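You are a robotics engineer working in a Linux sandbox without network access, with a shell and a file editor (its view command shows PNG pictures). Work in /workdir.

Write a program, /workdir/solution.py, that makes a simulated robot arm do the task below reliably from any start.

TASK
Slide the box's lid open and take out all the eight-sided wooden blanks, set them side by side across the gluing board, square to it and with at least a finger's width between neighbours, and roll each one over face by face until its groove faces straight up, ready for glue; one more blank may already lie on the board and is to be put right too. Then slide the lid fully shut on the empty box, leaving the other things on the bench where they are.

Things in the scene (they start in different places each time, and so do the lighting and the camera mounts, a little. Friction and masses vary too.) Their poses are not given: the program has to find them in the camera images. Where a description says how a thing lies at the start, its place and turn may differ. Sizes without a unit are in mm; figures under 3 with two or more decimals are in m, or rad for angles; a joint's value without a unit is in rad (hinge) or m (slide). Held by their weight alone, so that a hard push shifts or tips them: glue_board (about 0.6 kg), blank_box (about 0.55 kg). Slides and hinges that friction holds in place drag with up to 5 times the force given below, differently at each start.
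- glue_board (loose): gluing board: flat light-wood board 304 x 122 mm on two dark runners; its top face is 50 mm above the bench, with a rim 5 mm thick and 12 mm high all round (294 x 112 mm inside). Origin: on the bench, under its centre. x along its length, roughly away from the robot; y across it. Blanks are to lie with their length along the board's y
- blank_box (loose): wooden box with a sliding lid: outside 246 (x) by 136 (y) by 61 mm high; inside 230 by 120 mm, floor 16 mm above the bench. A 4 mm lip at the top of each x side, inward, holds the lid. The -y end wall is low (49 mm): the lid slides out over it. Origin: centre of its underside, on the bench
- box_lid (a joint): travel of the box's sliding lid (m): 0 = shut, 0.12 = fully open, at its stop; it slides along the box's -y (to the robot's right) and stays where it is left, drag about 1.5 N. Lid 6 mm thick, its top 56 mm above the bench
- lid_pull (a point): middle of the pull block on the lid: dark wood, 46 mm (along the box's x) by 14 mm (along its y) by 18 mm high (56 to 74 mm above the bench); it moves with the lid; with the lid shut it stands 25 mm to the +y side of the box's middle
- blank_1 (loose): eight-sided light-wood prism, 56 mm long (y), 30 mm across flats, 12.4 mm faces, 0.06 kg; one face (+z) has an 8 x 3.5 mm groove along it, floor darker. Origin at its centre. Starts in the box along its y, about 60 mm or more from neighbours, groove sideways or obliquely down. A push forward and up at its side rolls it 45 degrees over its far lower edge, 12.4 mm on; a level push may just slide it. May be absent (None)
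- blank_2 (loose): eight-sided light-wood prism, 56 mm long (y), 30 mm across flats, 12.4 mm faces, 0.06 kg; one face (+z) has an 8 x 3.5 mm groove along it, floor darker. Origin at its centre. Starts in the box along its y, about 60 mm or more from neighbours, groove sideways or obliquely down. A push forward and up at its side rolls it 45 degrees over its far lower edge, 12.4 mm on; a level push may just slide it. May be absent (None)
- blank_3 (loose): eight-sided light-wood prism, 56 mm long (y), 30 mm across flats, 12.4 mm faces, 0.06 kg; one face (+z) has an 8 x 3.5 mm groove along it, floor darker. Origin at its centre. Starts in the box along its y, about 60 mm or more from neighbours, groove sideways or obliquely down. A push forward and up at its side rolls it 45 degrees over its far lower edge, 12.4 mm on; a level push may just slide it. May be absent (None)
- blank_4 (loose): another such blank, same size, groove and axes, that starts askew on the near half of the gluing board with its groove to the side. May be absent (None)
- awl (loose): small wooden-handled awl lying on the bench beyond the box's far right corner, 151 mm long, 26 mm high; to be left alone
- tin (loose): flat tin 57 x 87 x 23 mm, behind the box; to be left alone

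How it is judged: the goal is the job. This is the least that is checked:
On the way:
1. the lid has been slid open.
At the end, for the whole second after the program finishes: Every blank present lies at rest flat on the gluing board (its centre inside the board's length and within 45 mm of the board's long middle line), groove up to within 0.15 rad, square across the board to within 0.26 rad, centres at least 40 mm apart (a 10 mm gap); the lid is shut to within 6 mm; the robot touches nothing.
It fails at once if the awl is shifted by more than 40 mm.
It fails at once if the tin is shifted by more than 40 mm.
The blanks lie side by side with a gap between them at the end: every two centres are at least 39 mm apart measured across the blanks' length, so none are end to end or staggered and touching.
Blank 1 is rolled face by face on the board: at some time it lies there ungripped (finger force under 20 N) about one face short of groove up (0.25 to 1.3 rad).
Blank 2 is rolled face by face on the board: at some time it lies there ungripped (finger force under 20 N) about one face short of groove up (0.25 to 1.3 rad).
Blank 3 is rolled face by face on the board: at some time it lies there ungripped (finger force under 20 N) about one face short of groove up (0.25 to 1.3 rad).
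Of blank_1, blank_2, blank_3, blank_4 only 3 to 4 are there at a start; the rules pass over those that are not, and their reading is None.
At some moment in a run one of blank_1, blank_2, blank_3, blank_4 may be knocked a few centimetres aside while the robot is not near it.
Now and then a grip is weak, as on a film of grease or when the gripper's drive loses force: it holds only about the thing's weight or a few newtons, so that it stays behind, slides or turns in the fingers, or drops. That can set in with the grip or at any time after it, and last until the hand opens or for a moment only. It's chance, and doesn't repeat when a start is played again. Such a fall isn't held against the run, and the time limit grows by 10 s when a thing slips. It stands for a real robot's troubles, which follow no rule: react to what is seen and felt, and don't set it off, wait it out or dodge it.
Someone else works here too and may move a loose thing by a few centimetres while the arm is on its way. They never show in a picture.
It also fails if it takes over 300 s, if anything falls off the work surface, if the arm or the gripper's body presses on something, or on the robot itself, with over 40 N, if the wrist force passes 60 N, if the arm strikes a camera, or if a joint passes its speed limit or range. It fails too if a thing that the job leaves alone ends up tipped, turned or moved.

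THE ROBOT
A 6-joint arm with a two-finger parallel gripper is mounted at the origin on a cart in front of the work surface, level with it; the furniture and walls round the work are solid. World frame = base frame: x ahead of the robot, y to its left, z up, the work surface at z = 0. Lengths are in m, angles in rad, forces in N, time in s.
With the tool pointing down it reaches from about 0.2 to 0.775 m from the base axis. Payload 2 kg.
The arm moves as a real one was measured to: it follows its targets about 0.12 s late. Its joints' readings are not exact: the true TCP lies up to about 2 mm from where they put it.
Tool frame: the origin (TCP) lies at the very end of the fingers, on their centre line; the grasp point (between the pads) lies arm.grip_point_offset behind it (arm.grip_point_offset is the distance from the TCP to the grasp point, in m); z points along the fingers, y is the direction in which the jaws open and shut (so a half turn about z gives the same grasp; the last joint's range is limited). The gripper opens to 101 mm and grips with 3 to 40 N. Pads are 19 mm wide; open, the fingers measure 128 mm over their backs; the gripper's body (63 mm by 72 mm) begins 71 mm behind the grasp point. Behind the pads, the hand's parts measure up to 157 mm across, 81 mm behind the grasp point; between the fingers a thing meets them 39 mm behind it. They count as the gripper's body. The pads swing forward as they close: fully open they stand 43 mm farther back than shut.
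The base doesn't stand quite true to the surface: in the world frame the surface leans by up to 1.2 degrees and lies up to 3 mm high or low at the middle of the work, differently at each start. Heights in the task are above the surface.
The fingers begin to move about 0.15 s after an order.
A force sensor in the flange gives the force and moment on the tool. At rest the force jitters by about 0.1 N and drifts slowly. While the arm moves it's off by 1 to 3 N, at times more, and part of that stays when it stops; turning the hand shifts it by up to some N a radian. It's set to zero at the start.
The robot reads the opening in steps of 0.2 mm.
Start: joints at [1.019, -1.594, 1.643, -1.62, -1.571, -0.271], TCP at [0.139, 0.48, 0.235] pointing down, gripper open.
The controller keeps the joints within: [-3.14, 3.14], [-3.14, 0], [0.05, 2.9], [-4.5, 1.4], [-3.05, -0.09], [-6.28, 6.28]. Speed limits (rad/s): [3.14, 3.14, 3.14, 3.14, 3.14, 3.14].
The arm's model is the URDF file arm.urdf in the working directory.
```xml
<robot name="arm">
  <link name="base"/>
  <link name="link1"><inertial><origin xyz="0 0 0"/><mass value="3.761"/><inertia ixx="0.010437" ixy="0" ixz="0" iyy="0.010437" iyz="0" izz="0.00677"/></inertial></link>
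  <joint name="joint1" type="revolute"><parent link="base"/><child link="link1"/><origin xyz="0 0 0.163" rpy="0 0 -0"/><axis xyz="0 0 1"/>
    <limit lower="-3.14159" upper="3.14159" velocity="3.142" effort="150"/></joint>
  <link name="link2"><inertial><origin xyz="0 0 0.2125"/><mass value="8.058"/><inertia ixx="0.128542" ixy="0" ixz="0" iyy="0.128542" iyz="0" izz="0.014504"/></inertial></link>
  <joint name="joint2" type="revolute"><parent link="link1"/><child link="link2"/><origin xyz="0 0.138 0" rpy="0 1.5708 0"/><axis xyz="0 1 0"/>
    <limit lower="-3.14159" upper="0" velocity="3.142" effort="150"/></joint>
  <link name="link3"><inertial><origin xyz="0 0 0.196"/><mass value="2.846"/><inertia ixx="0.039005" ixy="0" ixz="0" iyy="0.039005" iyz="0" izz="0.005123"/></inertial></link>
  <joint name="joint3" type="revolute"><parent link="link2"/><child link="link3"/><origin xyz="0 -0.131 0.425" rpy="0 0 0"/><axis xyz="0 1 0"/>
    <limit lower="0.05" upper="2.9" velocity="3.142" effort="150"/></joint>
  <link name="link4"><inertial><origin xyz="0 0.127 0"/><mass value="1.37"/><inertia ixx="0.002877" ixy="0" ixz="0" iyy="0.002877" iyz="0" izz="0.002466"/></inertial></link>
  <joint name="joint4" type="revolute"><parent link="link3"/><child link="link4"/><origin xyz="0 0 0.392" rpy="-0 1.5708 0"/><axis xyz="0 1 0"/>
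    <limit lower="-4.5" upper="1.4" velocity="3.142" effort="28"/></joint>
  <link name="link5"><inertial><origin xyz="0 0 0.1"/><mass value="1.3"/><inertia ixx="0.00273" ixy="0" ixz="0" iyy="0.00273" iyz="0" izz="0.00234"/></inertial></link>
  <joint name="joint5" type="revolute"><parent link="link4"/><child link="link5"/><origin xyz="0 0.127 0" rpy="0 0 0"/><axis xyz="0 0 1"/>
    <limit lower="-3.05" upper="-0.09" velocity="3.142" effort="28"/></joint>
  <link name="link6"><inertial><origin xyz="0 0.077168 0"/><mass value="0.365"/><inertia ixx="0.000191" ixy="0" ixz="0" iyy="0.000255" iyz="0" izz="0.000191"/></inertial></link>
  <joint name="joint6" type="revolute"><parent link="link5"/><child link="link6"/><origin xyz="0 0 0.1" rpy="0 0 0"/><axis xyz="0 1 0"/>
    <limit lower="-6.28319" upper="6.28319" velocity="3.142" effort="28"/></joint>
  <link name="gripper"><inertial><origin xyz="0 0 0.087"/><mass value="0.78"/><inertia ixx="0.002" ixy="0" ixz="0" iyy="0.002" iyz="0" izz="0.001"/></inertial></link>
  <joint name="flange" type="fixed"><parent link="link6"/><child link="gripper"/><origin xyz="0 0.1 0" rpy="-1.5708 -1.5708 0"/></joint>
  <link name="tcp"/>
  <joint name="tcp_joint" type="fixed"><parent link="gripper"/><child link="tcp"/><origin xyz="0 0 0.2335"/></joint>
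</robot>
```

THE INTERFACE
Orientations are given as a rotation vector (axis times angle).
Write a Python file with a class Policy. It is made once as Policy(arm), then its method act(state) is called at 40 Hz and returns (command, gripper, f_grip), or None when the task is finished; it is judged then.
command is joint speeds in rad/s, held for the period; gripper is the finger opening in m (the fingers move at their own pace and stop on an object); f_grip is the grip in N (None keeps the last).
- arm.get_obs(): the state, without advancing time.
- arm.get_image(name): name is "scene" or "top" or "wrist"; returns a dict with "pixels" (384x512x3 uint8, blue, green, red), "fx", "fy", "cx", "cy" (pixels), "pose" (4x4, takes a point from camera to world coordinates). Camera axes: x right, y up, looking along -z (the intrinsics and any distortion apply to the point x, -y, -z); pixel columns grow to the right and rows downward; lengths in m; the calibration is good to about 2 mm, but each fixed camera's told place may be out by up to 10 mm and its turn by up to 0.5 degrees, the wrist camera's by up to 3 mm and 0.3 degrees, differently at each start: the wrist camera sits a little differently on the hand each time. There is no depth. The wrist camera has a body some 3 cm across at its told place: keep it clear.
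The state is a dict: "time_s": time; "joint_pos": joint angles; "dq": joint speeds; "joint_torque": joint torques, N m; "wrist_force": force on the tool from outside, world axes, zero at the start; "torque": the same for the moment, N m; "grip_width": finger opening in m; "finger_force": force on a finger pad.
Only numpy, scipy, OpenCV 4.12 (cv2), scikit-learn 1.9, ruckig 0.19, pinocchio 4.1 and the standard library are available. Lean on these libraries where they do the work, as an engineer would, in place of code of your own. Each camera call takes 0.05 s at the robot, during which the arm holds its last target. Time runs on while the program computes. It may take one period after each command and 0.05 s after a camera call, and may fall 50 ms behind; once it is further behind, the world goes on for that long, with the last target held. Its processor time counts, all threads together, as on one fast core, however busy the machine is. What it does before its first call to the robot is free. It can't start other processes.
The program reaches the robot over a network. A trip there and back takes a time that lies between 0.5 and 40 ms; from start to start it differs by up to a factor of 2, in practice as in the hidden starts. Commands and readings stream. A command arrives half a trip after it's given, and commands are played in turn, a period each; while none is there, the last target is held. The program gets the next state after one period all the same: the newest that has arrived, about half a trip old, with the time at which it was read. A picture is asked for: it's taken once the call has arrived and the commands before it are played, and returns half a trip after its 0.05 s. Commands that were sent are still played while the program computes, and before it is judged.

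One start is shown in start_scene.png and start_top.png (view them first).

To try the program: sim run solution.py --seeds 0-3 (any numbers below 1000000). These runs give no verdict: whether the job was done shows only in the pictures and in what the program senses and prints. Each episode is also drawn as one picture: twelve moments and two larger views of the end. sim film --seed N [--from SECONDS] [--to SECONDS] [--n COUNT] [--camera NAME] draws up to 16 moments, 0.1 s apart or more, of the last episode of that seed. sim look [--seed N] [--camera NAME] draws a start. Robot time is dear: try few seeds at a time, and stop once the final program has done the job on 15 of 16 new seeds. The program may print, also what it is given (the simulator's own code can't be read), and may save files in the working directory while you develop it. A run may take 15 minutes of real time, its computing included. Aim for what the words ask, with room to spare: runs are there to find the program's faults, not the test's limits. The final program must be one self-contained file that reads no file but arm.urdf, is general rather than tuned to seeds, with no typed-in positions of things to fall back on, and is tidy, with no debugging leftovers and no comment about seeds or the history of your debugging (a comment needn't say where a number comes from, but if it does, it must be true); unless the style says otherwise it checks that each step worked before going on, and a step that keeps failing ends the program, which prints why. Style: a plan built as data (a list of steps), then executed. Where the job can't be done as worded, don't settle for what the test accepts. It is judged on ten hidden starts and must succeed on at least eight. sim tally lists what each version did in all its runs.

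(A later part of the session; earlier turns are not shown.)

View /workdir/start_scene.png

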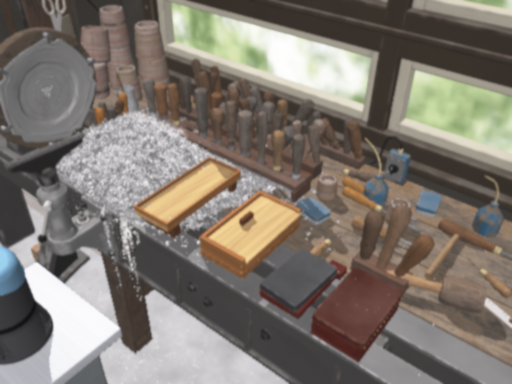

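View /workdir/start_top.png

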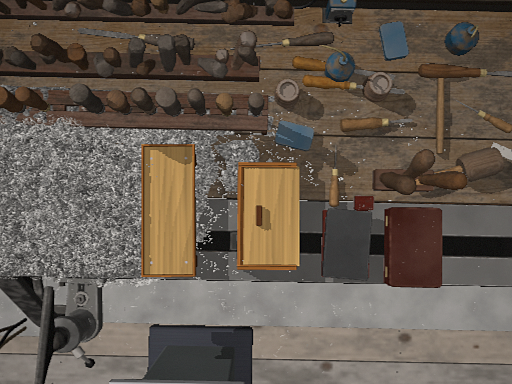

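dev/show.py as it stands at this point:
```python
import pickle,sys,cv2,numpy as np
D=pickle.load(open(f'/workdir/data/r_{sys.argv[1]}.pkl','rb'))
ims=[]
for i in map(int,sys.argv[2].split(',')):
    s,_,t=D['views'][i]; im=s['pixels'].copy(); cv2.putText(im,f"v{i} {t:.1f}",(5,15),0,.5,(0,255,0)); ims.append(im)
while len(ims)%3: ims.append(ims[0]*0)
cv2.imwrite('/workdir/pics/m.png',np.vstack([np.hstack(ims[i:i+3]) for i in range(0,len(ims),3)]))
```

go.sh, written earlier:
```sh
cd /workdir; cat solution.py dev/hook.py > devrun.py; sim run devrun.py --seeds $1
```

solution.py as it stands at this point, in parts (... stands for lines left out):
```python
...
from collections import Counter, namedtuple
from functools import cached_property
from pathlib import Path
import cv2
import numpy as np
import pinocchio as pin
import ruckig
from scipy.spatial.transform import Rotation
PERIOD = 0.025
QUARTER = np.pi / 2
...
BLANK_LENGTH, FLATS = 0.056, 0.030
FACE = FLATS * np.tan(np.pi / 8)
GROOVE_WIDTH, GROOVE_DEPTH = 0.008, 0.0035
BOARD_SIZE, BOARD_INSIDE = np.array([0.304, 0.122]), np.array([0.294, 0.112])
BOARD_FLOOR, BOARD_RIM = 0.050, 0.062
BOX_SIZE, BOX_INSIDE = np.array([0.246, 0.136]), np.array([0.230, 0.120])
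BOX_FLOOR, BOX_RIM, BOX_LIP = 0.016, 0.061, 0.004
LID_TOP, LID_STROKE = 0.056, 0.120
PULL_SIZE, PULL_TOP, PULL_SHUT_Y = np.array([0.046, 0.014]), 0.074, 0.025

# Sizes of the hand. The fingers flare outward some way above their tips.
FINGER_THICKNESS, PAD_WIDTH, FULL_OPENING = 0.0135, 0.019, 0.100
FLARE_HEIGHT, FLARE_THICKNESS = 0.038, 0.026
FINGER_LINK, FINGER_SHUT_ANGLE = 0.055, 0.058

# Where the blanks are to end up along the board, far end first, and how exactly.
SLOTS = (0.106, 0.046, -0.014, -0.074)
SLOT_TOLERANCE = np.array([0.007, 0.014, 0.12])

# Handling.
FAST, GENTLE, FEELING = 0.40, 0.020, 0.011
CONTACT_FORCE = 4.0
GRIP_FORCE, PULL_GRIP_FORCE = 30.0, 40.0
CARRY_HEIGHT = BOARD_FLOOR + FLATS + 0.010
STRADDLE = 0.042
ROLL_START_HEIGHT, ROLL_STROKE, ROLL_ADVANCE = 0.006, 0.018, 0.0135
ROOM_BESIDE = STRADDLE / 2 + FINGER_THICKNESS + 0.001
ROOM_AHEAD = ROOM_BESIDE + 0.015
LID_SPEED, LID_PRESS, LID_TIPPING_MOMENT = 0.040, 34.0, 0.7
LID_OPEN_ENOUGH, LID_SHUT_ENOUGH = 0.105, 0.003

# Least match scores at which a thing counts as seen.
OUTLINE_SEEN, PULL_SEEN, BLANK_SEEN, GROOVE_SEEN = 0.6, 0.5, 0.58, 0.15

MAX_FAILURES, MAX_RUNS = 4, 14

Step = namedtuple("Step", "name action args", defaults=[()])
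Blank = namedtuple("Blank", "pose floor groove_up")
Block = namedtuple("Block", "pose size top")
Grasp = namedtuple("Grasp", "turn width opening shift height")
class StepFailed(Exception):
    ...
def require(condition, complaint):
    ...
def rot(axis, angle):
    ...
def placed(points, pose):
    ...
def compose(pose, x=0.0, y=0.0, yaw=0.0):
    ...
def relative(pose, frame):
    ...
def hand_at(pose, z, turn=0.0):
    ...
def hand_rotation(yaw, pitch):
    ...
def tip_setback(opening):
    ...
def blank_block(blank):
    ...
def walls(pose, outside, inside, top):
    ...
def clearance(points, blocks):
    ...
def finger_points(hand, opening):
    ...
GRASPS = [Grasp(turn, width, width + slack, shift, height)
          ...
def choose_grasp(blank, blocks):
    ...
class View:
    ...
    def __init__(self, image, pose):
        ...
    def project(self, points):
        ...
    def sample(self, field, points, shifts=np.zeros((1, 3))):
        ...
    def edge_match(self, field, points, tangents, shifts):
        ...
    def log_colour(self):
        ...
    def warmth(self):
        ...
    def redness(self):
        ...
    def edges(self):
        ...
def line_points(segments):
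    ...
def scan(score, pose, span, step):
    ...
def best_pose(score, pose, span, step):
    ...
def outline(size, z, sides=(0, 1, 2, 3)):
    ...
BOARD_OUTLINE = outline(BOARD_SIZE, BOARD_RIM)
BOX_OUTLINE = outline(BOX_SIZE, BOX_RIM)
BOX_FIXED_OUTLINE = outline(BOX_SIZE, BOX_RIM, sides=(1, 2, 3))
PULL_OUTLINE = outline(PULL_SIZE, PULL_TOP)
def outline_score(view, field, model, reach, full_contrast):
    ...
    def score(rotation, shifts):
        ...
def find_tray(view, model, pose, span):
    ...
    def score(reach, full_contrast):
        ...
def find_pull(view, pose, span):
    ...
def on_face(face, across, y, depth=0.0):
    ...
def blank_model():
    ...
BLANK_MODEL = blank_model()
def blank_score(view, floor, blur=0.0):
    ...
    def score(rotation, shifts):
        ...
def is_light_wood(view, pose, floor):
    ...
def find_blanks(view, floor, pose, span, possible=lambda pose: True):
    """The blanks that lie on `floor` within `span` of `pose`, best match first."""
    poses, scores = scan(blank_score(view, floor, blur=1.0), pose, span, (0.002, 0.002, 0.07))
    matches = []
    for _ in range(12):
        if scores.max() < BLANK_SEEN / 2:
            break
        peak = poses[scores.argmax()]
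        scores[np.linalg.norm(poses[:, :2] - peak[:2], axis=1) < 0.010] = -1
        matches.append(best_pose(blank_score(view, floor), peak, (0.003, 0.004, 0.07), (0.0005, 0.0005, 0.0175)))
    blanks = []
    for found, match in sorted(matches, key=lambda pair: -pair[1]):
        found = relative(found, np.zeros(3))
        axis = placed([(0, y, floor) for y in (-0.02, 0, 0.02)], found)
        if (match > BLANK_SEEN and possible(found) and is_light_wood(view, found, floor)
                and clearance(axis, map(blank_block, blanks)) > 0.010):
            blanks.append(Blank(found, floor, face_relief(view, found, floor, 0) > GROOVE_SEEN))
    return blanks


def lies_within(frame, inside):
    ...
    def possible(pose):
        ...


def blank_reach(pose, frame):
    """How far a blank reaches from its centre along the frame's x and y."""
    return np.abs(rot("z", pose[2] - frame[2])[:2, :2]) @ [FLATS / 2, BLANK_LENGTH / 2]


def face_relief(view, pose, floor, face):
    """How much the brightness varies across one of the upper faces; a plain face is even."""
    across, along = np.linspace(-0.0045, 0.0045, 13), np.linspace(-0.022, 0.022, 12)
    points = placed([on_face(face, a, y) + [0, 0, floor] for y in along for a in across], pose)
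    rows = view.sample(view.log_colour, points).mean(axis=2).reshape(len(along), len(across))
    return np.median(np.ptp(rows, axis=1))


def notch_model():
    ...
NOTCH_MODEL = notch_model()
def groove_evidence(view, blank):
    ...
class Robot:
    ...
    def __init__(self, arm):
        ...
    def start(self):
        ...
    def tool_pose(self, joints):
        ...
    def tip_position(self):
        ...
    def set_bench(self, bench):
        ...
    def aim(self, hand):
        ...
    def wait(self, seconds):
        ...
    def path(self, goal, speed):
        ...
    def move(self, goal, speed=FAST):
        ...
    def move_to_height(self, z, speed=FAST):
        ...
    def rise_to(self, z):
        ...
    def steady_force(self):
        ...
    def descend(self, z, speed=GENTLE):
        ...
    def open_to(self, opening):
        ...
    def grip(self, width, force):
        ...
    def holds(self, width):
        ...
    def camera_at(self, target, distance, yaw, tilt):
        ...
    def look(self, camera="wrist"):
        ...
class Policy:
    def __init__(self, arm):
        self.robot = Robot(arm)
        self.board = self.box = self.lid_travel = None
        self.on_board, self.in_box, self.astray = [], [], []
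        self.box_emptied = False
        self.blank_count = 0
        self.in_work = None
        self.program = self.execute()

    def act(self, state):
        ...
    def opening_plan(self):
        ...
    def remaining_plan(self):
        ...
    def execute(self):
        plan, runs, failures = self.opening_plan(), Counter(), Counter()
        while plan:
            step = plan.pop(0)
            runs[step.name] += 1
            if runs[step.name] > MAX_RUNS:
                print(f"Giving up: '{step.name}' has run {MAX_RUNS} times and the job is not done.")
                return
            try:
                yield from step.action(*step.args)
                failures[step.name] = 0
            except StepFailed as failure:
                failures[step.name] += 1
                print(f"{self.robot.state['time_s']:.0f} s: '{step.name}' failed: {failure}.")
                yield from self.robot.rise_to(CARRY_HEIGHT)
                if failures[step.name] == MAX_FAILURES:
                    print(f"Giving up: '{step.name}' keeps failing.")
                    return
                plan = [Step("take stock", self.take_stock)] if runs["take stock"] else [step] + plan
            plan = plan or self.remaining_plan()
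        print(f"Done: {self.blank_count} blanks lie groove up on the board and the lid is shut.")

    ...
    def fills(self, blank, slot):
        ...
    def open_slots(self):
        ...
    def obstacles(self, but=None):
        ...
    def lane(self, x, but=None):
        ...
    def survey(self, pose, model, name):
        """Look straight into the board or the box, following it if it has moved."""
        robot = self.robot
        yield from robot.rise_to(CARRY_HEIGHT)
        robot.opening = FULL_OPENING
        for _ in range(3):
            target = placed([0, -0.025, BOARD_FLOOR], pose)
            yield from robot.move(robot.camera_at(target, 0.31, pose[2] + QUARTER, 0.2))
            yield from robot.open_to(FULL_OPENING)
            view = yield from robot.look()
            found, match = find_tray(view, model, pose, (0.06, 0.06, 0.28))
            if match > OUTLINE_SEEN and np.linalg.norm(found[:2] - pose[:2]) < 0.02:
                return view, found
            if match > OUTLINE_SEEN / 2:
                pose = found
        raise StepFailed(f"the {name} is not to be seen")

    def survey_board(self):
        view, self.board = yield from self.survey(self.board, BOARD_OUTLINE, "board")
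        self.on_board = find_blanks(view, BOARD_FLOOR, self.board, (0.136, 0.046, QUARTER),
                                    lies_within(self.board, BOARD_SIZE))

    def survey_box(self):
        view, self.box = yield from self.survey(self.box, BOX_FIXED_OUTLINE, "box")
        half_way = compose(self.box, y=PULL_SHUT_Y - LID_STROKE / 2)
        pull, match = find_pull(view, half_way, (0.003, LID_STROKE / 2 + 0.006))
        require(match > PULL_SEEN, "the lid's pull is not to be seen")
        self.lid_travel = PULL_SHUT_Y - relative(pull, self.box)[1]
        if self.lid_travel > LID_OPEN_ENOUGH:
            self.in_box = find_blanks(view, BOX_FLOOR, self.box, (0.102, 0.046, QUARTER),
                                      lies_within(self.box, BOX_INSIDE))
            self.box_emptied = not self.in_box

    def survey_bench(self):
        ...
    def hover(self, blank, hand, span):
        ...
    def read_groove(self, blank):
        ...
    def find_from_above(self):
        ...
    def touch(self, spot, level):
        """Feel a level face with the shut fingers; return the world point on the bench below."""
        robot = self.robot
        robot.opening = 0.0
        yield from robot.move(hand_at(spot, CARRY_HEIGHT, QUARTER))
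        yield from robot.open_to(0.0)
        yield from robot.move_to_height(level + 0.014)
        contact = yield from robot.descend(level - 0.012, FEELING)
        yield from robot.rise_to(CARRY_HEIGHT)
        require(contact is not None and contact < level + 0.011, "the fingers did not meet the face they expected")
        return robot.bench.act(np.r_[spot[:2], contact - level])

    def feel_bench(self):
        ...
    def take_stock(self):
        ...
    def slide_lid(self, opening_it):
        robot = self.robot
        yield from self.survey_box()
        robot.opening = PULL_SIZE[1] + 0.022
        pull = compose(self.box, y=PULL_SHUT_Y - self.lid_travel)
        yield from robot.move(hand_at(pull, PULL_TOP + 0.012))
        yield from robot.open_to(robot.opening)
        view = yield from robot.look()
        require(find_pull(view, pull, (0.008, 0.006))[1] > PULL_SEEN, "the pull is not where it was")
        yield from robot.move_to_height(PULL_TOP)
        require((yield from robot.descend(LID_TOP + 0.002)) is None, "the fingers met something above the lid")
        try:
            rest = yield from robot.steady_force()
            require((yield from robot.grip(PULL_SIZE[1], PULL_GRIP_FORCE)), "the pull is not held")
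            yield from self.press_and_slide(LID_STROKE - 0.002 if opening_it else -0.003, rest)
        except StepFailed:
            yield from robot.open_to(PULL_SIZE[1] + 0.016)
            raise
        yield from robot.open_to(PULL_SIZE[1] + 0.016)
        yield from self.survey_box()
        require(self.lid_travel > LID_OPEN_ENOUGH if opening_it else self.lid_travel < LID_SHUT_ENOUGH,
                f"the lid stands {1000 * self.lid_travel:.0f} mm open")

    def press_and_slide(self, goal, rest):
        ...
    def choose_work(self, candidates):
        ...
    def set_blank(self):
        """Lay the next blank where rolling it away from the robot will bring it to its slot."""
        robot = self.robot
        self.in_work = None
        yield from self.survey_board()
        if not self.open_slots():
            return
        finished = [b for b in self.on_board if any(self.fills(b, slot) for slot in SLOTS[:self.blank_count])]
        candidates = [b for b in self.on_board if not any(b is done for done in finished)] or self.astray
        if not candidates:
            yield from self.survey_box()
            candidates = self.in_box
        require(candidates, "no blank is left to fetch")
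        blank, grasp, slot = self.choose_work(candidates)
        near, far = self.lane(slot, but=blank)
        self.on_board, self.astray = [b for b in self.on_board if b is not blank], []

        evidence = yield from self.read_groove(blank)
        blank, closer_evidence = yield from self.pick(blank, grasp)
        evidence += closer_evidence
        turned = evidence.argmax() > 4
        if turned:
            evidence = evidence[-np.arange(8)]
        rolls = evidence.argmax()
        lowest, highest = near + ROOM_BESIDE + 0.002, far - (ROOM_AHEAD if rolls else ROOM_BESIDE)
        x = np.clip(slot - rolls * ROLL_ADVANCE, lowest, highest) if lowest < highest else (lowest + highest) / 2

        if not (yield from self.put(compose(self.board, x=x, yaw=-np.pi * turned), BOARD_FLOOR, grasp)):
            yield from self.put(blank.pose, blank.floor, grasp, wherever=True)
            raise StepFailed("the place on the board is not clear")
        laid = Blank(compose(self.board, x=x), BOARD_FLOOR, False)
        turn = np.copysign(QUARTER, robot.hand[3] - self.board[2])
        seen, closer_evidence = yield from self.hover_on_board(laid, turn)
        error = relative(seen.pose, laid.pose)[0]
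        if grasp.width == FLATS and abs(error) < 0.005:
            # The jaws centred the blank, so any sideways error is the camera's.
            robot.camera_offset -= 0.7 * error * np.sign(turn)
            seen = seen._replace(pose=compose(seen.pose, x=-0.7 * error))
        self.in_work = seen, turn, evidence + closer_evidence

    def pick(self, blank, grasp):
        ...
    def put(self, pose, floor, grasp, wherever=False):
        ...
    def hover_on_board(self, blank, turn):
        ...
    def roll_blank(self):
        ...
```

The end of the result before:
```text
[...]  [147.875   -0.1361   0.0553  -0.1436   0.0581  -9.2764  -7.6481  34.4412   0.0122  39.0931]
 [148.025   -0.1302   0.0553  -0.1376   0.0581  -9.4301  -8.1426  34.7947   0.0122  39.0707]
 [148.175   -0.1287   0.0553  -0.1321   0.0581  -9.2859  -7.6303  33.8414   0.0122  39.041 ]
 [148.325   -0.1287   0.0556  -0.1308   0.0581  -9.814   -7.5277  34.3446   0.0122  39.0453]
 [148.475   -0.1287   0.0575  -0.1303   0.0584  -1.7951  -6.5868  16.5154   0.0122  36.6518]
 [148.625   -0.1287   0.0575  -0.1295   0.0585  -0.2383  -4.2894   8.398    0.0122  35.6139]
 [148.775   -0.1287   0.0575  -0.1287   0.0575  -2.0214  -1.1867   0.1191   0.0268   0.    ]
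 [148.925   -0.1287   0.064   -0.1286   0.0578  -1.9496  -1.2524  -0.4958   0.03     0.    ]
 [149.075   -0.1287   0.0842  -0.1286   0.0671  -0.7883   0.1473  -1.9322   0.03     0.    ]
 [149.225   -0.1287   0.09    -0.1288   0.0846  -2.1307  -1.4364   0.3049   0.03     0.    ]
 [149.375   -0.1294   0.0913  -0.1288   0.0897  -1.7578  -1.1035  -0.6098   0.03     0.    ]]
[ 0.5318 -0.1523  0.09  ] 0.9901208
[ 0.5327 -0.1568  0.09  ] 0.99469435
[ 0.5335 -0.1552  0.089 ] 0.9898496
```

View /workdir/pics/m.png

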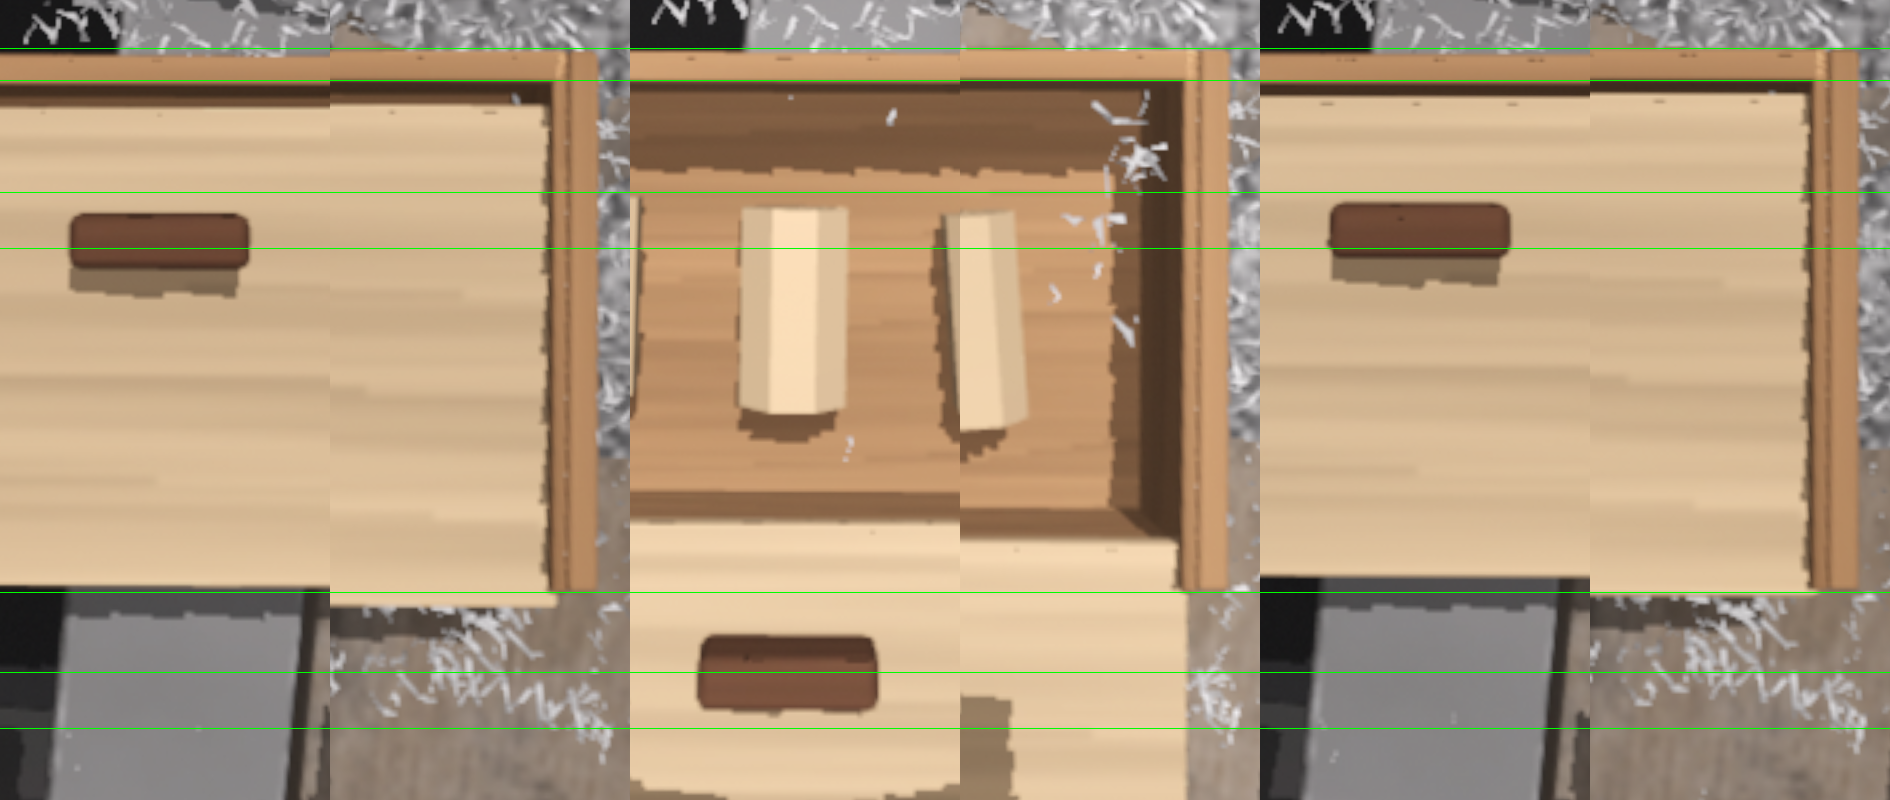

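```bash
cd /workdir; python3 - <<'E'
s=open('solution.py').read()
def rep(a,b):
    global s
    assert s.count(a)==1,(a,s.count(a)); s=s.replace(a,b)
rep("SLOTS = (0.106, 0.046, -0.014, -0.074)","SLOTS = (0.108, 0.048, -0.012, -0.071)")
rep("np.array([0.007, 0.014, 0.12])","np.array([0.007, 0.016, 0.12])")
rep("FAST, GENTLE, FEELING = 0.40, 0.020, 0.011","FAST, GENTLE, FEELING = 0.40, 0.020, 0.015")
rep("LID_OPEN_ENOUGH, LID_SHUT_ENOUGH = 0.105, 0.003","LID_OPEN_GOAL, LID_OPEN_ENOUGH = LID_STROKE, 0.105\nLID_SHUT_GOAL, LID_SHUT_ENOUGH = -0.009, 0.003  # past the stop, because the arm gives a little")
rep("LID_STROKE - 0.002 if opening_it else -0.003","LID_OPEN_GOAL if opening_it else LID_SHUT_GOAL")
rep("GROOVE_SEEN = 0.6, 0.5, 0.58, 0.15","GROOVE_SEEN = 0.6, 0.5, 0.58, 0.10")
rep('''def face_relief(view, pose, floor, face):
    """How much the brightness varies across one of the upper faces; a plain face is even."""''','''def groove_contrast(view, pose, floor, face):
    """How much the colour varies across one of the upper faces; only the groove's floor is dark wood."""''')
s=s.replace("face_relief","groove_contrast")
rep("view.sample(view.log_colour, points).mean(axis=2).reshape","view.sample(view.redness, points).reshape")
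rep("np.linspace(-0.0045, 0.0045, 13)","np.linspace(-0.005, 0.005, 15)")
rep("        yield from robot.move_to_height(level + 0.014)\n","")
rep("yield from robot.move(hand_at(spot, CARRY_HEIGHT, QUARTER))","yield from robot.move(hand_at(spot, CARRY_HEIGHT - 0.002, QUARTER))") if 0 else None
rep('''    def survey_board(self):
        view, self.board = yield from self.survey(self.board, BOARD_OUTLINE, "board")
''','''    def just_surveyed(self, name):
        return self.last_survey == (name, self.robot.state["time_s"])

    def survey_board(self):
        if self.just_surveyed("board"):
            return
        view, self.board = yield from self.survey(self.board, BOARD_OUTLINE, "board")
''')
rep('''    def survey_box(self):
''','''    def survey_box(self):
        if self.just_surveyed("box"):
            return
''')
rep('''                return view, found
''','''                self.last_survey = name, robot.state["time_s"]
                return view, found
''')
rep("        self.in_work = None\n        self.program","        self.in_work = self.last_survey = None\n        self.program")
rep('''                failures[step.name] += 1
''','''                failures[step.name] += 1
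                self.last_survey = None
''')
open('solution.py','w').write(s)
E
cat > dev/margins.py <<'E'
import sys; sys.path.insert(0,'.')
import solution as S
from solution import *; import pickle,glob
np.set_printoptions(precision=3,suppress=True,linewidth=200)
for f in sys.argv[1:]:
    D=pickle.load(open(f,'rb')); T=[];F=[];G=[];N=[];R=[]
    for idx,floor,pose,span,res in D['blanks']:
        V=View(*D['views'][idx][:2])
        if span[0]>.05:
            S.BLANK_SEEN=.3; r=find_blanks(V,floor,pose,span,lies_within(pose,BOARD_SIZE if floor>.03 else BOX_INSIDE) if floor else lambda p:True)
        else: r=[Blank(*b) for b in res[:1]]
        for b in r:
            sc=blank_score(V,floor)(rot('z',b.pose[2]),np.array([[*b.pose[:2],0]]))[0]
            real=any(np.linalg.norm(b.pose[:2]-x[0][:2])<.003 for x in res)
            (T if real else F).append((round(float(sc),2),idx))
            if real:
                R.append(np.median(V.sample(V.redness,placed(BLANK_MODEL[0][50:]+[0,0,floor],b.pose))))
                for k in ((0,) if span[0]>.05 else (-1,0,1)):
                    g=groove_contrast(V,b.pose,floor,k); (G if g>.1 else N).append((round(float(g),2),idx,k))
    print(f,'\n true',sorted(T)[:4],'false',sorted(F)[-3:],'\n groove',sorted(G)[:3],'plain',sorted(N)[-3:],'red',round(max(R),2))
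E
python3 dev/margins.py data/r_*; bash dev/go.sh 3-6 > out.txt; grep -v "   .* v[0-9]" out.txt
```

```text
data/r_17918611.pkl 
 true [(0.64, 12), (0.68, 20), (0.7, 30), (0.74, 27)] false [(0.41, 7), (0.41, 35), (0.45, 22)] 
 groove [(0.26, 27, 1), (0.26, 28, 0), (0.26, 42, 0)] plain [(0.01, 63, 1), (0.01, 65, -1), (0.02, 16, -1)] red 0.16
seed 3: ran (49.91 s, 2.06 s of it while the program computed)
  peaks (forces smoothed over 0.04 s; joint_speed as a share of its limit): {'wrist_N': 34.53, 'joint_speed': 0.69}; upsets: ['blank_4 knocked at 39.3 s']
  printed:
    29.8 lid 13.5 -> 117.5; box moved [ 0.5 -3.   0. ]
    31.2 set_blank 1 camoff 0.0
    33 s: 'set a blank on the board' failed: the blank is not where it should be.
    36.1 set_blank 2 camoff 0.0
    38 s: 'set a blank on the board' failed: the blank is not where it should be.
    41.2 set_blank 3 camoff 0.0
    43 s: 'set a blank on the board' failed: the blank is not where it should be.
    46.2 set_blank 4 camoff 0.0
    48 s: 'set a blank on the board' failed: the blank is not where it should be.
    Giving up: 'set a blank on the board' keeps failing.
    saved 18657075 [ 0.      0.     -0.0137] [ 0.0057 -0.022   0.    ]
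seed 4: ran (142.77 s, 2.38 s of it while the program computed)
  peaks (forces smoothed over 0.04 s; joint_speed as a share of its limit): {'wrist_N': 36.29, 'joint_speed': 0.71}
  printed:
    28.2 lid 17.0 -> 117.0; box moved [ 2.  -1.5 -3. ]
    29.5 set_blank 1 camoff 0.0
    46.8 set_blank 2 camoff 0.7
    74.1 set_blank 3 camoff 1.0
    98.8 set_blank 4 camoff 1.4
    140.0 lid 117.0 -> -0.5; box moved [0.5 7.  3. ]
    Done: 4 blanks lie groove up on the board and the lid is shut.
    saved 18657095 [0.     0.     0.0095] [-0.0034  0.0102 -0.    ]
seed 5: ran (154.8 s, 2.51 s of it while the program computed)
  peaks (forces smoothed over 0.04 s; joint_speed as a share of its limit): {'wrist_N': 35.82, 'joint_speed': 0.72}; upsets: ['blank_4 knocked at 74.3 s']
  printed:
    28.6 lid 0.5 -> 116.0; box moved [3. 0. 4.]
    29.9 set_blank 1 camoff 0.0
    47.4 set_blank 2 camoff 0.0
    70.8 set_blank 3 camoff 0.0
    99.3 set_blank 4 camoff 0.0
    113.4 set_blank 5 camoff 0.4
    152.1 lid 116.0 -> -1.0; box moved [ 0.5  8.5 -3. ]
    Done: 4 blanks lie groove up on the board and the lid is shut.
    saved 18657070 [0.    0.    0.002] [ 0.0172 -0.0016  0.    ]
seed 6: ran (173.62 s, 3.07 s of it while the program computed)
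  peaks (forces smoothed over 0.04 s; joint_speed as a share of its limit): {'wrist_N': 37.48, 'joint_speed': 0.77}; upsets: ['blank_1 knocked at 28.9 s']
  printed:
    28.1 lid 13.5 -> 119.0; box moved [ 2.5 -1.5  1. ]
    29.6 set_blank 1 camoff 0.0
    47.1 set_blank 2 camoff 0.0
    60.7 set_blank 3 camoff 0.0
    78 s: 'set a blank on the board' failed: the place on the board is not clear.
    81.1 set_blank 4 camoff 0.0
    100.0 set_blank 5 camoff -0.3
    127.0 set_blank 6 camoff 0.0
    170.7 lid 119.5 -> -0.0; box moved [1.  6.5 5. ]
    Done: 4 blanks lie groove up on the board and the lid is shut.
    saved 18657201 [0.     0.     0.0115] [ 0.0036  0.0124 -0.    ]
seed 3 drawn, picture: /workdir/pics/film_12_3.png
seed 4 drawn, picture: /workdir/pics/film_12_4.png
seed 5 drawn, picture: /workdir/pics/film_12_5.png
seed 6 drawn, picture: /workdir/pics/film_12_6.png
4 run
```

```bash
cd /workdir; sed -n '/^seed 3/,/^seed 4/p' out.txt | head -30;  sed -n '/^seed 6/,$p' out.txt; python3 dev/margins.py data/r_18657*; python3 dev/show.py 18657075 1,5,6,7,8,9
```

View /workdir/pics/m.png

```text
seed 3: ran (49.91 s, 2.06 s of it while the program computed)
  peaks (forces smoothed over 0.04 s; joint_speed as a share of its limit): {'wrist_N': 34.53, 'joint_speed': 0.69}; upsets: ['blank_4 knocked at 39.3 s']
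  printed:
       2.8 v1 floor 0.05 [([-52, -6, 402], False)]
       29.8 v6 floor 0.016 [([61, 5, -35], False), ([0, 6, -70], False), ([-62, -3, -18], False)]
    29.8 lid 13.5 -> 117.5; box moved [ 0.5 -3.   0. ]
       31.2 v7 floor 0.05 [([-52, -6, 385], False)]
    31.2 set_blank 1 camoff 0.0
       32.3 v8 ev k=2 [-2.  -2.   0.  -0.  -0.1 -0.1  0.  -2. ]  [-50.  -7. 385.]
    33 s: 'set a blank on the board' failed: the blank is not where it should be.
       34.8 v10 floor 0.016 [([62, 5, -35], False), ([0, 6, -70], False), ([-62, -2, 0], False)]
       36.1 v11 floor 0.05 [([-52, -6, 385], False)]
    36.1 set_blank 2 camoff 0.0
       37.2 v12 ev k=2 [-2.  -2.   0.1 -0.1 -0.1 -0.   0.  -2. ]  [-50.  -6. 403.]
    38 s: 'set a blank on the board' failed: the blank is not where it should be.
       39.7 v14 floor 0.016 [([62, 5, -35], False), ([1, 6, -70], False), ([-62, -2, 0], False)]
       41.2 v15 floor 0.05 [([-67, 19, 175], False)]
    41.2 set_blank 3 camoff 0.0
       42.4 v16 ev k=2 [-2.  -2.   0.2 -0.2 -0.3 -0.1 -0.1 -2. ]  [-67.  18. 175.]
    43 s: 'set a blank on the board' failed: the blank is not where it should be.
       44.9 v18 floor 0.016 [([62, 5, -35], False), ([0, 6, -70], False), ([-62, -2, 0], False)]
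       46.2 v19 floor 0.05 [([-68, 19, 158], False)]
    46.2 set_blank 4 camoff 0.0
       47.4 v20 ev k=2 [-2.  -2.   0.2 -0.2 -0.3 -0.2 -0.1 -2. ]  [-67.  18. 175.]
    48 s: 'set a blank on the board' failed: the blank is not where it should be.
    Giving up: 'set a blank on the board' keeps failing.
    saved 18657075 [ 0.      0.     -0.0137] [ 0.0057 -0.022   0.    ]
seed 4: ran (142.77 s, 2.38 s of it while the program computed)
seed 3 drawn, picture: /workdir/pics/film_12_3.png
seed 4 drawn, picture: /workdir/pics/film_12_4.png
seed 6: ran (173.62 s, 3.07 s of it while the program computed)
  peaks (forces smoothed over 0.04 s; joint_speed as a share of its limit): {'wrist_N': 37.48, 'joint_speed': 0.77}; upsets: ['blank_1 knocked at 28.9 s']
  printed:
       2.9 v1 floor 0.05 [([-90, -11, 263], False)]
       28.1 v5 floor 0.016 [([3, 8, -70], False), ([59, 8, 18], False), ([-62, -12, -70], False)]
    28.1 lid 13.5 -> 119.0; box moved [ 2.5 -1.5  1. ]
       29.6 v6 floor 0.05 [([-93, -10, 262], False)]
    29.6 set_blank 1 camoff 0.0
       30.7 v7 ev k=2 [-2.  -2.   1.2 -0.1  0.   0.  -0.  -2. ]  [-92.  -9. 262.]
       31.7 v8 ev k=2 [-2.  -2.   0.9  0.1  0.  -0.  -0.3 -2. ]  [-92.  -9. 262.]
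       39.1 v9 ev k=2 [-2.  -2.   1.   0.   0.2 -0.  -0.2 -2. ]  [81.  0.  0.]
       43.1 v10 ev k=1 [-2.   2.  -0.4  0.3  0.6  0.9 -0.3 -2. ]  [95. -1. 18.]
       47.1 v11 ev k=0 [ 2.  -2.  -0.3  0.4  0.4  0.5 -0.4 -2. ] up [109.   0.   0.]
    47.1 set_blank 2 camoff 0.0
       48.4 v12 floor 0.05 [([110, 0, -18], True)]
       49.9 v13 floor 0.016 [([59, 8, 17], False), ([3, 7, -70], False), ([-55, 29, 52], False)]
       51.1 v14 ev k=2 [-2.  -2.   0.1 -0.2 -0.2 -0.1 -0.2 -2. ]  [-55.  28.  52.]
       52.0 v15 ev k=2 [-2.  -2.   0.4  0.1  0.1 -0.2  0.  -2. ]  [-55.  28.  52.]
       60.7 v16 ev k=6 [-2.  -2.  -0.3 -0.2 -0.4 -0.4  1.  -2. ]  [21.  1.  0.]
    60.7 set_blank 3 camoff 0.0
       62.0 v17 floor 0.05 [([21, 1, 0], False), ([110, -1, 18], True)]
       63.1 v18 ev k=6 [-2.  -2.  -0.1  0.   0.1  0.2  1.2 -2. ]  [21.  1. 18.]
       64.0 v19 ev k=6 [-2.  -2.  -0.3 -0.2 -0.4 -0.3  0.6 -2. ]  [21.  2.  0.]
    78 s: 'set a blank on the board' failed: the place on the board is not clear.
       79.6 v20 floor 0.016 [([59, 8, 18], False), ([3, 7, -70], False)]
       81.1 v21 floor 0.05 [([21, 1, -18], False), ([110, -1, 18], True)]
    81.1 set_blank 4 camoff 0.0
       82.3 v22 ev k=6 [-2.  -2.  -0.1  0.   0.3  0.1  1.1 -2. ]  [21.  1.  0.]
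       83.2 v23 ev k=6 [-2.  -2.  -0.2 -0.1  0.1  0.3  1.2 -2. ]  [21.  1.  0.]
       92.1 v24 ev k=2 [-2.  -2.   1.  -0.3 -0.4 -0.2 -0.3 -2. ]  [20.  0.  0.]
       96.0 v25 ev k=1 [-2.   2.  -0.3  0.4  0.6  0.3 -0.5 -2. ]  [35. -0.  0.]
       100.0 v26 ev k=0 [ 2.  -2.  -0.1  0.  -0.  -0.  -0.1 -2. ] up [49. -1.  0.]
    100.0 set_blank 5 camoff -0.3
       102.7 v27 floor 0.05 [([50, -5, 0], True), ([110, -1, 18], True)]
       104.2 v28 floor 0.016 [([58, 7, 18], False), ([3, 7, -70], False)]
       105.4 v29 ev k=3 [-2.  -2.   0.   1.1 -0.   0.2 -0.  -2. ]  [  2.   7. -70.]
       106.3 v30 ev k=3 [-2.  -2.  -0.3  0.9  0.2  0.2 -0.3 -2. ]  [  3.   7. -70.]
       115.0 v31 ev k=3 [-2.  -2.  -0.3  1.1  0.5  0.2 -0.1 -2. ]  [-53.  -0. -18.]
       119.0 v32 ev k=2 [-2.  -2.   0.9  0.   0.2 -0.  -0.2 -2. ]  [-38.   0.  17.]
       123.0 v33 ev k=1 [-2.   2.  -0.4  0.5  0.6  0.4 -0.4 -2. ]  [-24.  -0.  -0.]
       127.0 v34 ev k=0 [ 2.  -2.  -0.3  0.7  0.7  0.3 -0.3 -2. ] up [-10.   0.  -0.]
    127.0 set_blank 6 camoff 0.0
       128.2 v35 floor 0.05 [([50, -5, 0], True), ([-11, 2, 0], True), ([110, 0, 35], True)]
       129.8 v36 floor 0.016 [([59, 8, 17], False)]
       130.9 v37 ev k=5 [-2.  -2.   0.   0.  -0.1  0.8 -0.  -2. ]  [59.  7. 17.]
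       131.8 v38 ev k=5 [-2.  -2.  -0.3  0.1  0.2  0.6 -0.4 -2. ]  [58.  8. 17.]
       142.6 v39 ev k=3 [-2.  -2.  -0.3  1.1  0.2  0.1 -0.2 -2. ]  [-110.    0.    0.]
       146.5 v40 ev k=2 [-2.  -2.   0.8 -0.2 -0.3 -0.1 -0.1 -2. ]  [-95.  -0.   0.]
       150.5 v41 ev k=1 [-2.   2.  -0.6  0.6  0.4  0.6 -0.6 -2. ]  [-81.  -0.   0.]
       154.5 v42 ev k=0 [ 2.  -2.  -0.4  0.3  0.4  0.3 -0.3 -2. ] up [-67.  -0.   0.]
       157.1 v43 floor 0.016 []
       158.6 v44 floor 0.05 [([50, -4, 0], True), ([-11, 2, 0], True), ([110, 0, -18], True), ([-67, -5, 0], True)]
       160.1 v45 floor 0.016 []
    170.7 lid 119.5 -> -0.0; box moved [1.  6.5 5. ]
       172.1 v48 floor 0.05 [([50, -5, 0], True), ([-10, 2, 0], True), ([110, 0, 35], True), ([-67, -5, 0], True)]
    Done: 4 blanks lie groove up on the board and the lid is shut.
    saved 18657201 [0.     0.     0.0115] [ 0.0036  0.0124 -0.    ]
seed 3 drawn, picture: /workdir/pics/film_12_3.png
seed 4 drawn, picture: /workdir/pics/film_12_4.png
seed 5 drawn, picture: /workdir/pics/film_12_5.png
seed 6 drawn, picture: /workdir/pics/film_12_6.png
4 run
data/r_18657070.pkl 
 true [(0.66, 10), (0.69, 38), (0.7, 25), (0.72, 17)] false [(0.39, 1), (0.4, 6), (0.4, 19)] 
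 groove [(0.24, 25, 1), (0.25, 19, 0), (0.25, 27, 0)] plain [(0.02, 34, 1), (0.03, 15, -1), (0.03, 22, -1)] red 0.17
data/r_18657075.pkl 
 true [(0.65, 1), (0.67, 8), (0.67, 20), (0.68, 12)] false [(0.39, 15), (0.39, 15), (0.43, 1)] 
 groove [] plain [(0.01, 20, -1), (0.01, 20, 0), (0.01, 20, 1)] red 0.17
data/r_18657095.pkl 
 true [(0.7, 18), (0.71, 10), (0.71, 33), (0.72, 25)] false [(0.45, 28), (0.46, 13), (0.46, 28)] 
 groove [(0.16, 18, 1), (0.16, 25, 1), (0.17, 10, 1)] plain [(0.02, 22, -1), (0.02, 30, -1), (0.03, 15, -1)] red 0.2
data/r_18657201.pkl 
 true [(0.6, 10), (0.64, 33), (0.66, 25), (0.67, 41)] false [(0.45, 35), (0.46, 44), (0.46, 48)] 
 groove [(0.21, 10, 1), (0.21, 33, 1), (0.21, 41, 1)] plain [(0.01, 41, 0), (0.01, 42, -1), (0.01, 42, 1)] red 0.17
```

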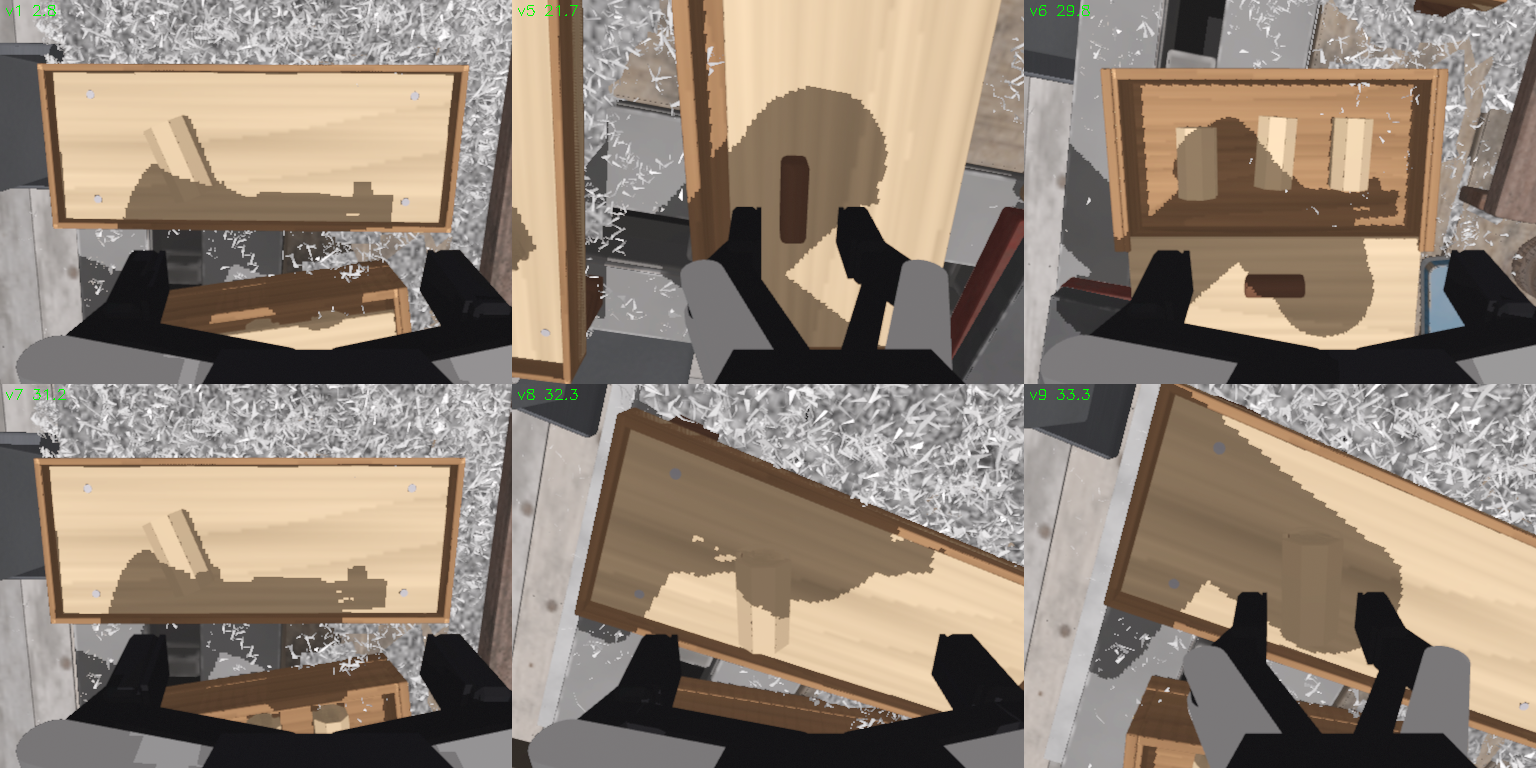

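```bash
cd /workdir; cat > dev/a.py <<'E'
import sys; sys.path.insert(0,'.')
from solution import *; import pickle
np.set_printoptions(precision=4,suppress=True,linewidth=200)
D=pickle.load(open('data/r_18657201.pkl','rb')); L=np.array(D['log'])
print(L[(L[:,0]>68)&(L[:,0]<73)][::5][:,[0,3,4,8,9,10,11,12,13]])
D=pickle.load(open('data/r_18657075.pkl','rb')); o=[]
for i,x,y in ((9,288,205),(8,250,210),(17,288,205)):
    p=D['views'][i][0]['pixels'][y-80:y+80,x-70:x+70].astype(np.float32); m=np.median(p,axis=(0,1)) if i!=8 else np.array([85,113,133]); print(m)
    o.append(cv2.resize(np.clip((p-m)*7+128,0,255).astype(np.uint8),None,fx=4,fy=4,interpolation=0))
print(D['views'][9][0]['pixels'][200,250:325,1]); print(D['views'][9][0]['pixels'][201,250:325,1])
cv2.imwrite('pics/m.png',np.hstack(o))
E
python3 dev/a.py
```

View /workdir/pics/m.png

```text
[[68.0167  0.093   0.3981  0.0929  2.3739 -1.7887  1.0986  0.0294 15.7868]
 [68.1417  0.093   0.1481  0.0929  3.1485 -1.5451 -0.066   0.0294 15.7926]
 [68.2667  0.093  -0.1019  0.0929  2.8581 -4.2923 -0.7902  0.0294 15.7931]
 [68.3917  0.093  -0.3519  0.0929  2.7697 -3.9046  0.6089  0.0294 15.7719]
 [68.5167  0.093  -0.6019  0.0929  2.9629 -4.7734 -0.8188  0.0294 15.7743]
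 [68.6417  0.093  -0.8519  0.0929  2.6013 -6.9048 -2.5564  0.0294 15.7763]
 [68.7667  0.093  -1.1019  0.0929  0.0237 -7.7927 -0.5457  0.0294 15.7758]
 [68.8917  0.093  -1.3424  0.0929 -0.0561 -7.5701 -0.8839  0.0294 15.7754]
 [69.0167  0.093  -1.5124  0.0929 -2.3097 -9.3056 -1.3033  0.0294 15.7753]
 [69.1417  0.093  -1.5887  0.0929 -1.9813 -7.8701 -0.8133  0.0294 15.7756]
 [69.2667  0.093  -1.5968  0.0929 -1.512  -8.6473 -0.436   0.0294 15.7762]
 [69.3917  0.093  -1.5968  0.0929 -2.1726 -8.7997 -0.7408  0.0294 15.7762]
 [69.5167  0.093  -1.5968  0.0929 -2.6194 -8.6752 -0.876   0.0294 15.7761]
 [69.6417  0.0908 -1.5968  0.0927 -2.2726 -8.3383 -0.6236  0.0294 15.7758]
 [69.7667  0.0883 -1.5968  0.0909 -1.7472 -8.251  -0.4627  0.0294 15.7752]
 [69.8917  0.0858 -1.5968  0.0884 -3.0684 -8.7853 -0.5858  0.0294 15.7753]
 [70.0167  0.0833 -1.5968  0.0859 -2.7569 -8.4142  0.0324  0.0294 15.7754]
 [70.1417  0.0808 -1.5968  0.0834 -2.5277 -9.2304  0.5931  0.0294 15.7752]
 [70.2667  0.0783 -1.5968  0.0809 -2.1291 -8.7664  0.5     0.0294 15.7746]
 [70.3917  0.0758 -1.5968  0.0784 -2.9144 -8.9547 -0.2074  0.0294 15.7754]
 [70.5167  0.0733 -1.5968  0.0759 -2.4379 -9.1813  0.0877  0.0294 15.7755]
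 [70.6417  0.0708 -1.5968  0.0734 -3.0386 -8.7228 -0.3768  0.0294 15.775 ]
 [70.7667  0.0683 -1.5968  0.0709 -3.3933 -8.1253 -0.3632  0.0294 15.7749]
 [70.8917  0.0658 -1.5968  0.0684 -3.3009 -9.1507 -0.5254  0.0294 15.7746]
 [71.0167  0.0633 -1.5968  0.0659 -2.4823 -8.7921 -0.1466  0.0294 15.7757]
 [71.1417  0.0608 -1.5968  0.0634 -2.3928 -8.5965 -0.2169  0.0294 15.7751]
 [71.2667  0.0583 -1.5968  0.0609 -2.7596 -8.3003  0.1171  0.0294 15.7747]
 [71.3917  0.0558 -1.5968  0.0584 -2.9457 -9.0302 -0.0631  0.0294 15.775 ]
 [71.5167  0.0533 -1.5968  0.0559 -2.7305 -7.6941 -0.53    0.0294 15.7751]
 [71.6417  0.0508 -1.5968  0.0534 -2.3904 -8.1075 -0.501   0.0294 15.7756]
 [71.7667  0.0483 -1.5968  0.0511 -3.0425 -9.1209  2.363   0.0294 15.8773]
 [71.8917  0.048  -1.5968  0.0488 -3.1733 -8.4047  1.531   0.0294 15.7772]
 [72.0167  0.048  -1.5968  0.0482 -3.4591 -8.8131  1.7238  0.0294 15.7755]
 [72.1417  0.0545 -1.5968  0.0483 -2.8822 -8.2853 -0.6013  0.0294 15.6187]
 [72.2667  0.075  -1.5968  0.0551 -3.1272 -8.2667 -2.1882  0.0294 15.6156]
 [72.3917  0.091  -1.5968  0.0734 -3.381  -8.0974 -1.2778  0.0294 15.6141]
 [72.5167  0.093  -1.5968  0.0888 -2.4418 -8.1861  0.6391  0.0294 15.6136]
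 [72.6417  0.093  -1.5968  0.0926 -2.778  -8.6759 -0.2354  0.0294 15.6143]
 [72.7667  0.093  -1.5885  0.0929 -2.4693 -8.6307 -1.1184  0.0294 15.6145]
 [72.8917  0.093  -1.5115  0.0929 -2.9962 -8.4554 -0.9034  0.0294 15.6144]]
[ 87. 110. 131.]
[ 85 113 133]
[ 87. 111. 131.]
[113 112 111 111 111 111 111 111 110 110 110 110 110 110 109 110 109 110 109 109 110 110 109 110 110 110 111 113 113 114 114 114 113 114 114 114 114 113 113 114 114 113 114 113 113 114 114 114 113
 113 113 113 111 109 110 109 109 110 109 109 109 110 110 110 110 109 109 108 107 107 107 107 107 106 105]
[113 113 112 112 112 111 112 110 110 109 110 110 109 110 109 109 110 110 109 110 110 110 109 109 110 109 111 112 113 114 114 114 114 115 113 114 113 113 114 113 113 114 113 114 113 114 114 114 114
 114 113 113 110 110 110 110 110 109 109 110 109 109 109 110 109 109 109 109 108 108 107 107 107 106 107]
```

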